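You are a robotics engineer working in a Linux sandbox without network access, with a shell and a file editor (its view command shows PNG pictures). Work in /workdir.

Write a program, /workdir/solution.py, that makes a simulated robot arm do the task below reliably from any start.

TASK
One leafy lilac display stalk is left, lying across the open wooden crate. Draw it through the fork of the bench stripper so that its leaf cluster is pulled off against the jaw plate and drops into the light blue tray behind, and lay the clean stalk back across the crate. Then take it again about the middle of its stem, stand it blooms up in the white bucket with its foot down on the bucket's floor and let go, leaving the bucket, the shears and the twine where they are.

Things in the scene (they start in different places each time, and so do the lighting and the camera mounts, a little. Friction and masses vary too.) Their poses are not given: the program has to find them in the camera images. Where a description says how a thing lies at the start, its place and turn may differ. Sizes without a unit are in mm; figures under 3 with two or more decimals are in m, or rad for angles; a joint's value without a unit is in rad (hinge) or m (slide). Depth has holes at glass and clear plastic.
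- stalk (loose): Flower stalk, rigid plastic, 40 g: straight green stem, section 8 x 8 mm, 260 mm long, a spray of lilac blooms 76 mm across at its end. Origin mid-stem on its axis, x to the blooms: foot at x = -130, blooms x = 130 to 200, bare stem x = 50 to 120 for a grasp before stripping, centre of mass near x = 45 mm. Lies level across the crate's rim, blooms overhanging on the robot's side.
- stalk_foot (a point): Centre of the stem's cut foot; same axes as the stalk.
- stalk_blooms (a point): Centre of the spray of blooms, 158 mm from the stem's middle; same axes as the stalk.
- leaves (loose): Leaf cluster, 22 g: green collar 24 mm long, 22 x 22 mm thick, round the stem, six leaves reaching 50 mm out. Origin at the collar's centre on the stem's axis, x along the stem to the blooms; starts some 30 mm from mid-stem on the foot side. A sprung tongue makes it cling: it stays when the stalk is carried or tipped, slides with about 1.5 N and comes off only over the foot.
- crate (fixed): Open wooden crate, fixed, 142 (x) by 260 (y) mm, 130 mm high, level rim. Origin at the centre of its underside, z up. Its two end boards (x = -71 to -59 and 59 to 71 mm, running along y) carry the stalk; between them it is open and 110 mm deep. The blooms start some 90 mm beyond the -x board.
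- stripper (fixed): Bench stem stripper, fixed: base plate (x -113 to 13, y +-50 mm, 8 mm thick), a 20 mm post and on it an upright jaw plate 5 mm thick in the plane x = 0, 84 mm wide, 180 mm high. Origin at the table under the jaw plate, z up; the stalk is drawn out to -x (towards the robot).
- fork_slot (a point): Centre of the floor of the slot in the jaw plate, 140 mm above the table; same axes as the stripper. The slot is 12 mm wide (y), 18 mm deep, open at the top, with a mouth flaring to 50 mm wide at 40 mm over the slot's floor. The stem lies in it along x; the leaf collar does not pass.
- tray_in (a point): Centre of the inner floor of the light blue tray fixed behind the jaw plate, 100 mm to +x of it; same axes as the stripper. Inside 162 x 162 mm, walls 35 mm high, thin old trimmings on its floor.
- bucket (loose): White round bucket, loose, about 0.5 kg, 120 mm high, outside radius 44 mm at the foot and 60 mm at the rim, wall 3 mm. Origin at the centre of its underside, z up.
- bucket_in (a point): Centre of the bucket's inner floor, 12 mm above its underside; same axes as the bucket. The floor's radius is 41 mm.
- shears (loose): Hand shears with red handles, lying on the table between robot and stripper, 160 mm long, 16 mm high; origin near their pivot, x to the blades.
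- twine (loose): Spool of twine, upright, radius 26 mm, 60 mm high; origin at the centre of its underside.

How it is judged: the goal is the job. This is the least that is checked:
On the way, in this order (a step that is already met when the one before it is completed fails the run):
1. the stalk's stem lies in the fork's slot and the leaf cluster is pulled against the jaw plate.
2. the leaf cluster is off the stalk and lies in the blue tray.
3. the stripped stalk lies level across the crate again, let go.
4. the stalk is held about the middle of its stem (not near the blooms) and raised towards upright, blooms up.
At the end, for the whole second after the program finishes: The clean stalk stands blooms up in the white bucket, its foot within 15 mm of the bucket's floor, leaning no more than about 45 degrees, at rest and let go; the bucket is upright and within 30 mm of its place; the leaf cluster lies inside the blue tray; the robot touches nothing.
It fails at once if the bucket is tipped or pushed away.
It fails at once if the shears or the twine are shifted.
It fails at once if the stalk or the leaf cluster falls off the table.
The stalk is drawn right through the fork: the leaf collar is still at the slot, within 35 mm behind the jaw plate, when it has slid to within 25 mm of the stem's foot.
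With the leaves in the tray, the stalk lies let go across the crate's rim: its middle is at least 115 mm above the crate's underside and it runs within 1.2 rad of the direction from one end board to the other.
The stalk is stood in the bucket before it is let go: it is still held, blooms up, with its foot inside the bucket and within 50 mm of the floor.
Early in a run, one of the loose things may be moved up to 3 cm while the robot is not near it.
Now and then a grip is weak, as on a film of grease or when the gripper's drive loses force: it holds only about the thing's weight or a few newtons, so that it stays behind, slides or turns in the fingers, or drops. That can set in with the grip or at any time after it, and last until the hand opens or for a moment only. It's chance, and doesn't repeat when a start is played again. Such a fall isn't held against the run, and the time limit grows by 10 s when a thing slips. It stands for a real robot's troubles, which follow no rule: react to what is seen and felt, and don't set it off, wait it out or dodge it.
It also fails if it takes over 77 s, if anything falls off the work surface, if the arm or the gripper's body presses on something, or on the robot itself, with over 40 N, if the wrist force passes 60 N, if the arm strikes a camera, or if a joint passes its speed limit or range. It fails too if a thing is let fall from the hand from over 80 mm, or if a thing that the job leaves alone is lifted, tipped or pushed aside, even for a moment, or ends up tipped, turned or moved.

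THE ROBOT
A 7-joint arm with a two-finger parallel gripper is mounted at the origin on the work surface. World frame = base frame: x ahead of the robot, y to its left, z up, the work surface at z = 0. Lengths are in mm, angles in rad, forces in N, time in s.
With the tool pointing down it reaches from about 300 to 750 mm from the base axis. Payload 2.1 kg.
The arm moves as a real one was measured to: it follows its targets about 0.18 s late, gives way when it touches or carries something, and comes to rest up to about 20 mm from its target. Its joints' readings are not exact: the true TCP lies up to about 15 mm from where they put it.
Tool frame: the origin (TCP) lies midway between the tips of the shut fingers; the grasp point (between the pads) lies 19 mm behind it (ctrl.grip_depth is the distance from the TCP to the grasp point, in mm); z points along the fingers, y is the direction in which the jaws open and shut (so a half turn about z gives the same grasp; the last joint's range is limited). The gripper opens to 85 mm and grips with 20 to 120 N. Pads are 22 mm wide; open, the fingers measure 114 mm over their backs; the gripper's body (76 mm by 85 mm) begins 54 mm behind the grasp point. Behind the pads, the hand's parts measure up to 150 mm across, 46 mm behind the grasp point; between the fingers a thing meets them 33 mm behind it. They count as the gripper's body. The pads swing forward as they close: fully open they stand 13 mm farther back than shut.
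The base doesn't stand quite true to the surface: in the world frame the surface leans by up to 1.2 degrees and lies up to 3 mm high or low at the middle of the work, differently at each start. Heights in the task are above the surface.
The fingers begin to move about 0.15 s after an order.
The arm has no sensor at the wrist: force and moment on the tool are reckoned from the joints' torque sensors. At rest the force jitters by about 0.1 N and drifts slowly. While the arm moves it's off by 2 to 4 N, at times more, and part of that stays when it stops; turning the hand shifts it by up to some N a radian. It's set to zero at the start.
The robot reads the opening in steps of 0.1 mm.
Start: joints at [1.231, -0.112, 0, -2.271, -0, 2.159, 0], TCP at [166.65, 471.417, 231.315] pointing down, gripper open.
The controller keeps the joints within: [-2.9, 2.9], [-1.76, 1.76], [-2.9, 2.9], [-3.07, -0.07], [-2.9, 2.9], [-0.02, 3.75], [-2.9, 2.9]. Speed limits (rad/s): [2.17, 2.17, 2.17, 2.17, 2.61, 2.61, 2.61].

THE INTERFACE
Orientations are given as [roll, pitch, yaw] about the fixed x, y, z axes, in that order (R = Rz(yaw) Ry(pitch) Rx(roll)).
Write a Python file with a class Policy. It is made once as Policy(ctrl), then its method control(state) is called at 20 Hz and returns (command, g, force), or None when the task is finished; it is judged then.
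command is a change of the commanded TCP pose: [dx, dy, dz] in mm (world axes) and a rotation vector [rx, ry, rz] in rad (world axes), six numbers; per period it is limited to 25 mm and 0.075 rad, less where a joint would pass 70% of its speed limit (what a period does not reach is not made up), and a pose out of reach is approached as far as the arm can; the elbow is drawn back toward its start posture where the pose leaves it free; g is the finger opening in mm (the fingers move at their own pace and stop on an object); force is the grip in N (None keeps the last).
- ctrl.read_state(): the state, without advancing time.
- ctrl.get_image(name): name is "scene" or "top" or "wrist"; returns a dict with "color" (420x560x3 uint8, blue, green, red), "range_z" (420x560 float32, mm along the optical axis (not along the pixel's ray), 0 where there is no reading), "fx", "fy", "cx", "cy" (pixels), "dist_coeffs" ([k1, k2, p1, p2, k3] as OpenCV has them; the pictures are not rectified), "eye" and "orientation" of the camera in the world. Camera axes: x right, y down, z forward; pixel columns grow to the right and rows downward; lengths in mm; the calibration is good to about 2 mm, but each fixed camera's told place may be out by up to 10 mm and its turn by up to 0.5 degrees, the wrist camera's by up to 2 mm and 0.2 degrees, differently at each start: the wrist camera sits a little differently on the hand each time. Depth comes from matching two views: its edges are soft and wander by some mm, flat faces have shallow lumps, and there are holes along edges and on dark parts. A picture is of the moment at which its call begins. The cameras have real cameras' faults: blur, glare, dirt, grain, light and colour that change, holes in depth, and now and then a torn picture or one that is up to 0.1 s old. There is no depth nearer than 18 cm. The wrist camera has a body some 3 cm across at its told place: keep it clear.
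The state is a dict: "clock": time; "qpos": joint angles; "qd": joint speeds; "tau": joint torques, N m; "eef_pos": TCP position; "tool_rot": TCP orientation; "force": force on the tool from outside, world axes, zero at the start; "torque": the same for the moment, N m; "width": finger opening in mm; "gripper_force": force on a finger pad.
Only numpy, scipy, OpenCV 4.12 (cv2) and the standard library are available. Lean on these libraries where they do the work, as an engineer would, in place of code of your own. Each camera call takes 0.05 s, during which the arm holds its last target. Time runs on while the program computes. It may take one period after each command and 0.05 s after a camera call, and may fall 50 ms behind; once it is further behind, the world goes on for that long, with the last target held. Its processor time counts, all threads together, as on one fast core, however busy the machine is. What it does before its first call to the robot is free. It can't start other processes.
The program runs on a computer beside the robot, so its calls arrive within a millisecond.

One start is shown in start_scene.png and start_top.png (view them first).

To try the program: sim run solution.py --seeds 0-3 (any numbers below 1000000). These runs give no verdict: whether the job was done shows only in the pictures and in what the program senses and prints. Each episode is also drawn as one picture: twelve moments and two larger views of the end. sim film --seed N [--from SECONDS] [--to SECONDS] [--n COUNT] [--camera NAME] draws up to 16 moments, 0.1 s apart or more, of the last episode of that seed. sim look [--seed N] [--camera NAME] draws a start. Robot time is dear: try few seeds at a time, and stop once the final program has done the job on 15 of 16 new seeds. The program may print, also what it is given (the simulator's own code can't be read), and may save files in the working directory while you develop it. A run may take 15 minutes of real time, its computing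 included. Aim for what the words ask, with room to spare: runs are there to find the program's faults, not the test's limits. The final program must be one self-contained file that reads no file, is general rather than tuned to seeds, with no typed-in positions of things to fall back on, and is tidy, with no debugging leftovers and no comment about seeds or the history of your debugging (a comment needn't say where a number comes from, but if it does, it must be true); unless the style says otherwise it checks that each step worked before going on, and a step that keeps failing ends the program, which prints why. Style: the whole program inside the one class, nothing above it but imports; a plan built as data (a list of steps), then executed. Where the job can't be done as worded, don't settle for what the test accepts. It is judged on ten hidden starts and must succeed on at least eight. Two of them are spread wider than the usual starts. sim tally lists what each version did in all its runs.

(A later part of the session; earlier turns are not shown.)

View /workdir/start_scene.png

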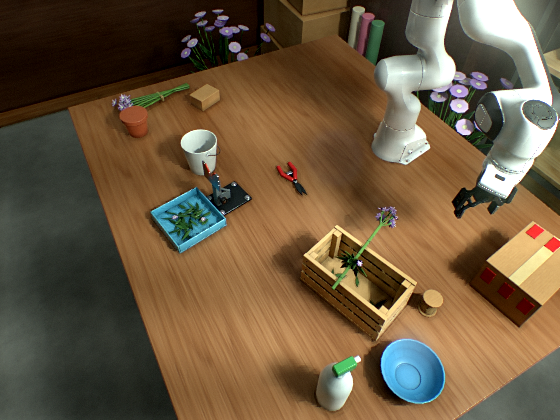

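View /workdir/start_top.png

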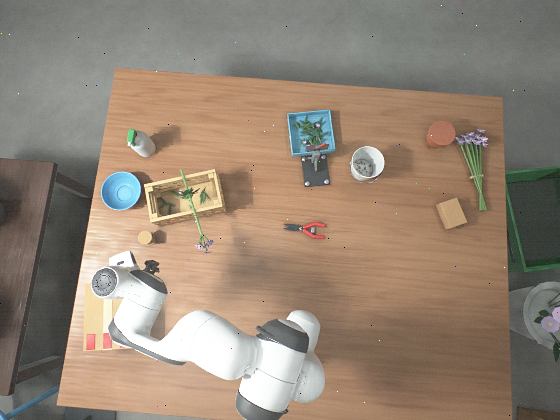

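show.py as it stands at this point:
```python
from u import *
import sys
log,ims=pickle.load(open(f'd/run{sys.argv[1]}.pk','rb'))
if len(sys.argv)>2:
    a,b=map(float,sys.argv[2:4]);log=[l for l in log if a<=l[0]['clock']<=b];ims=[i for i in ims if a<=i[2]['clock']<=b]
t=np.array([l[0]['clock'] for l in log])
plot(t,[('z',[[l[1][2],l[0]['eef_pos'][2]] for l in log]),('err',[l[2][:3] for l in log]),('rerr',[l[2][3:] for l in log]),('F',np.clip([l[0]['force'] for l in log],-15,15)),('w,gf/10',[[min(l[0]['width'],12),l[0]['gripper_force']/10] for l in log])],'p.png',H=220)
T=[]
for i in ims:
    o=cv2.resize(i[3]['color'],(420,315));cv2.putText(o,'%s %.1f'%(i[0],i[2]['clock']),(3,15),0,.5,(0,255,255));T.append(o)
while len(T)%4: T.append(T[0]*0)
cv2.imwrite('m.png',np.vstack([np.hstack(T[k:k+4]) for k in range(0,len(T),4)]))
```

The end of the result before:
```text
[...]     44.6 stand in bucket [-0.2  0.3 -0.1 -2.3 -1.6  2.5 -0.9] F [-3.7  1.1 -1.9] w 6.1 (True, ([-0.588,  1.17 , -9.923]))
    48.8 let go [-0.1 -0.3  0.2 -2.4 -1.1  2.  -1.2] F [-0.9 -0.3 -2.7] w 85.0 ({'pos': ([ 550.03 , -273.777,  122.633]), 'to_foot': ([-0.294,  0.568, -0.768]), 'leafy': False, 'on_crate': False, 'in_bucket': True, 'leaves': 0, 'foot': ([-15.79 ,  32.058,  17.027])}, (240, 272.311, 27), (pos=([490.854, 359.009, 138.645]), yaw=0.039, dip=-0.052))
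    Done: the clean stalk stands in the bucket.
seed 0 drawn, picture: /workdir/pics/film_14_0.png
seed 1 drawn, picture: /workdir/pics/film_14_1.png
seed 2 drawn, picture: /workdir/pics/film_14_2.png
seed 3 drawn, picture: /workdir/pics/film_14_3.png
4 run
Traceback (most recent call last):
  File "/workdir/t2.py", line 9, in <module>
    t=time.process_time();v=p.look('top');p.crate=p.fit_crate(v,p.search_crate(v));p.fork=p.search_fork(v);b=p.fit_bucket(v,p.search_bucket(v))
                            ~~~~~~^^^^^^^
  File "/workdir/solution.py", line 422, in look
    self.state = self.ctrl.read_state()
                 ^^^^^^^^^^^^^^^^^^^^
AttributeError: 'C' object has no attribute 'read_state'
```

View /workdir/pics/film_14_1.png

```bash
cd /workdir; rm -f d/r[0-9]*.pk; ls -la d; sim film --seed 1 --from 44 --to 49.5 --n 12 --camera wrist; python3 show.py 0; cp p.png p0.png; python3 show.py 2 9 70
```

View /workdir/p0.png

View /workdir/m.png

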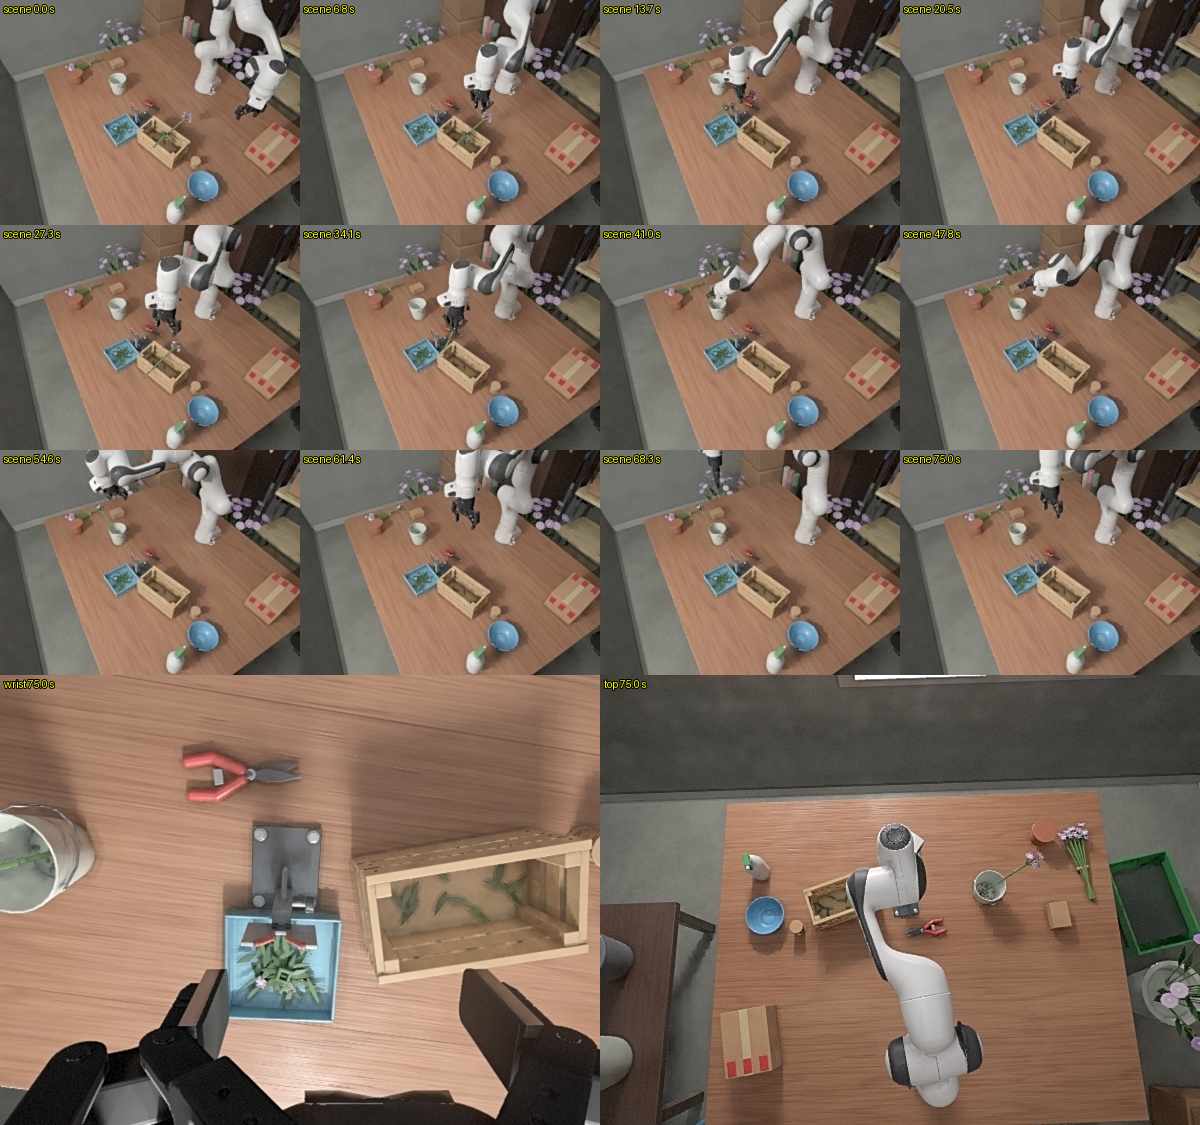

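```text
total 326936
drwxr-xr-x 2 agent agent     4096 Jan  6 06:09 .
drwxr-xr-x 4 agent agent     4096 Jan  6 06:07 ..
-rw-r--r-- 1 agent agent 34842808 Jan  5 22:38 p1.pk
-rw-r--r-- 1 agent agent 33591888 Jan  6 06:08 run0.pk
-rw-r--r-- 1 agent agent 67108864 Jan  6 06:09 run1.pk
-rw-r--r-- 1 agent agent 47037952 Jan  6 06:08 run2.pk
-rw-r--r-- 1 agent agent 33598023 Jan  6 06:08 run3.pk
-rw-r--r-- 1 agent agent 14821448 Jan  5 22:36 s0.pk
-rw-r--r-- 1 agent agent 14821448 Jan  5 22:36 s1.pk
-rw-r--r-- 1 agent agent 14821448 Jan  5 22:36 s2.pk
-rw-r--r-- 1 agent agent 14821448 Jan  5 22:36 s3.pk
-rw-r--r-- 1 agent agent 14821448 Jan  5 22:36 s4.pk
-rw-r--r-- 1 agent agent 14821448 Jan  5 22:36 s5.pk
-rw-r--r-- 1 agent agent 14821448 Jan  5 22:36 s6.pk
-rw-r--r-- 1 agent agent 14821448 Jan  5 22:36 s7.pk
picture: /workdir/pics/part_2_1.png
```

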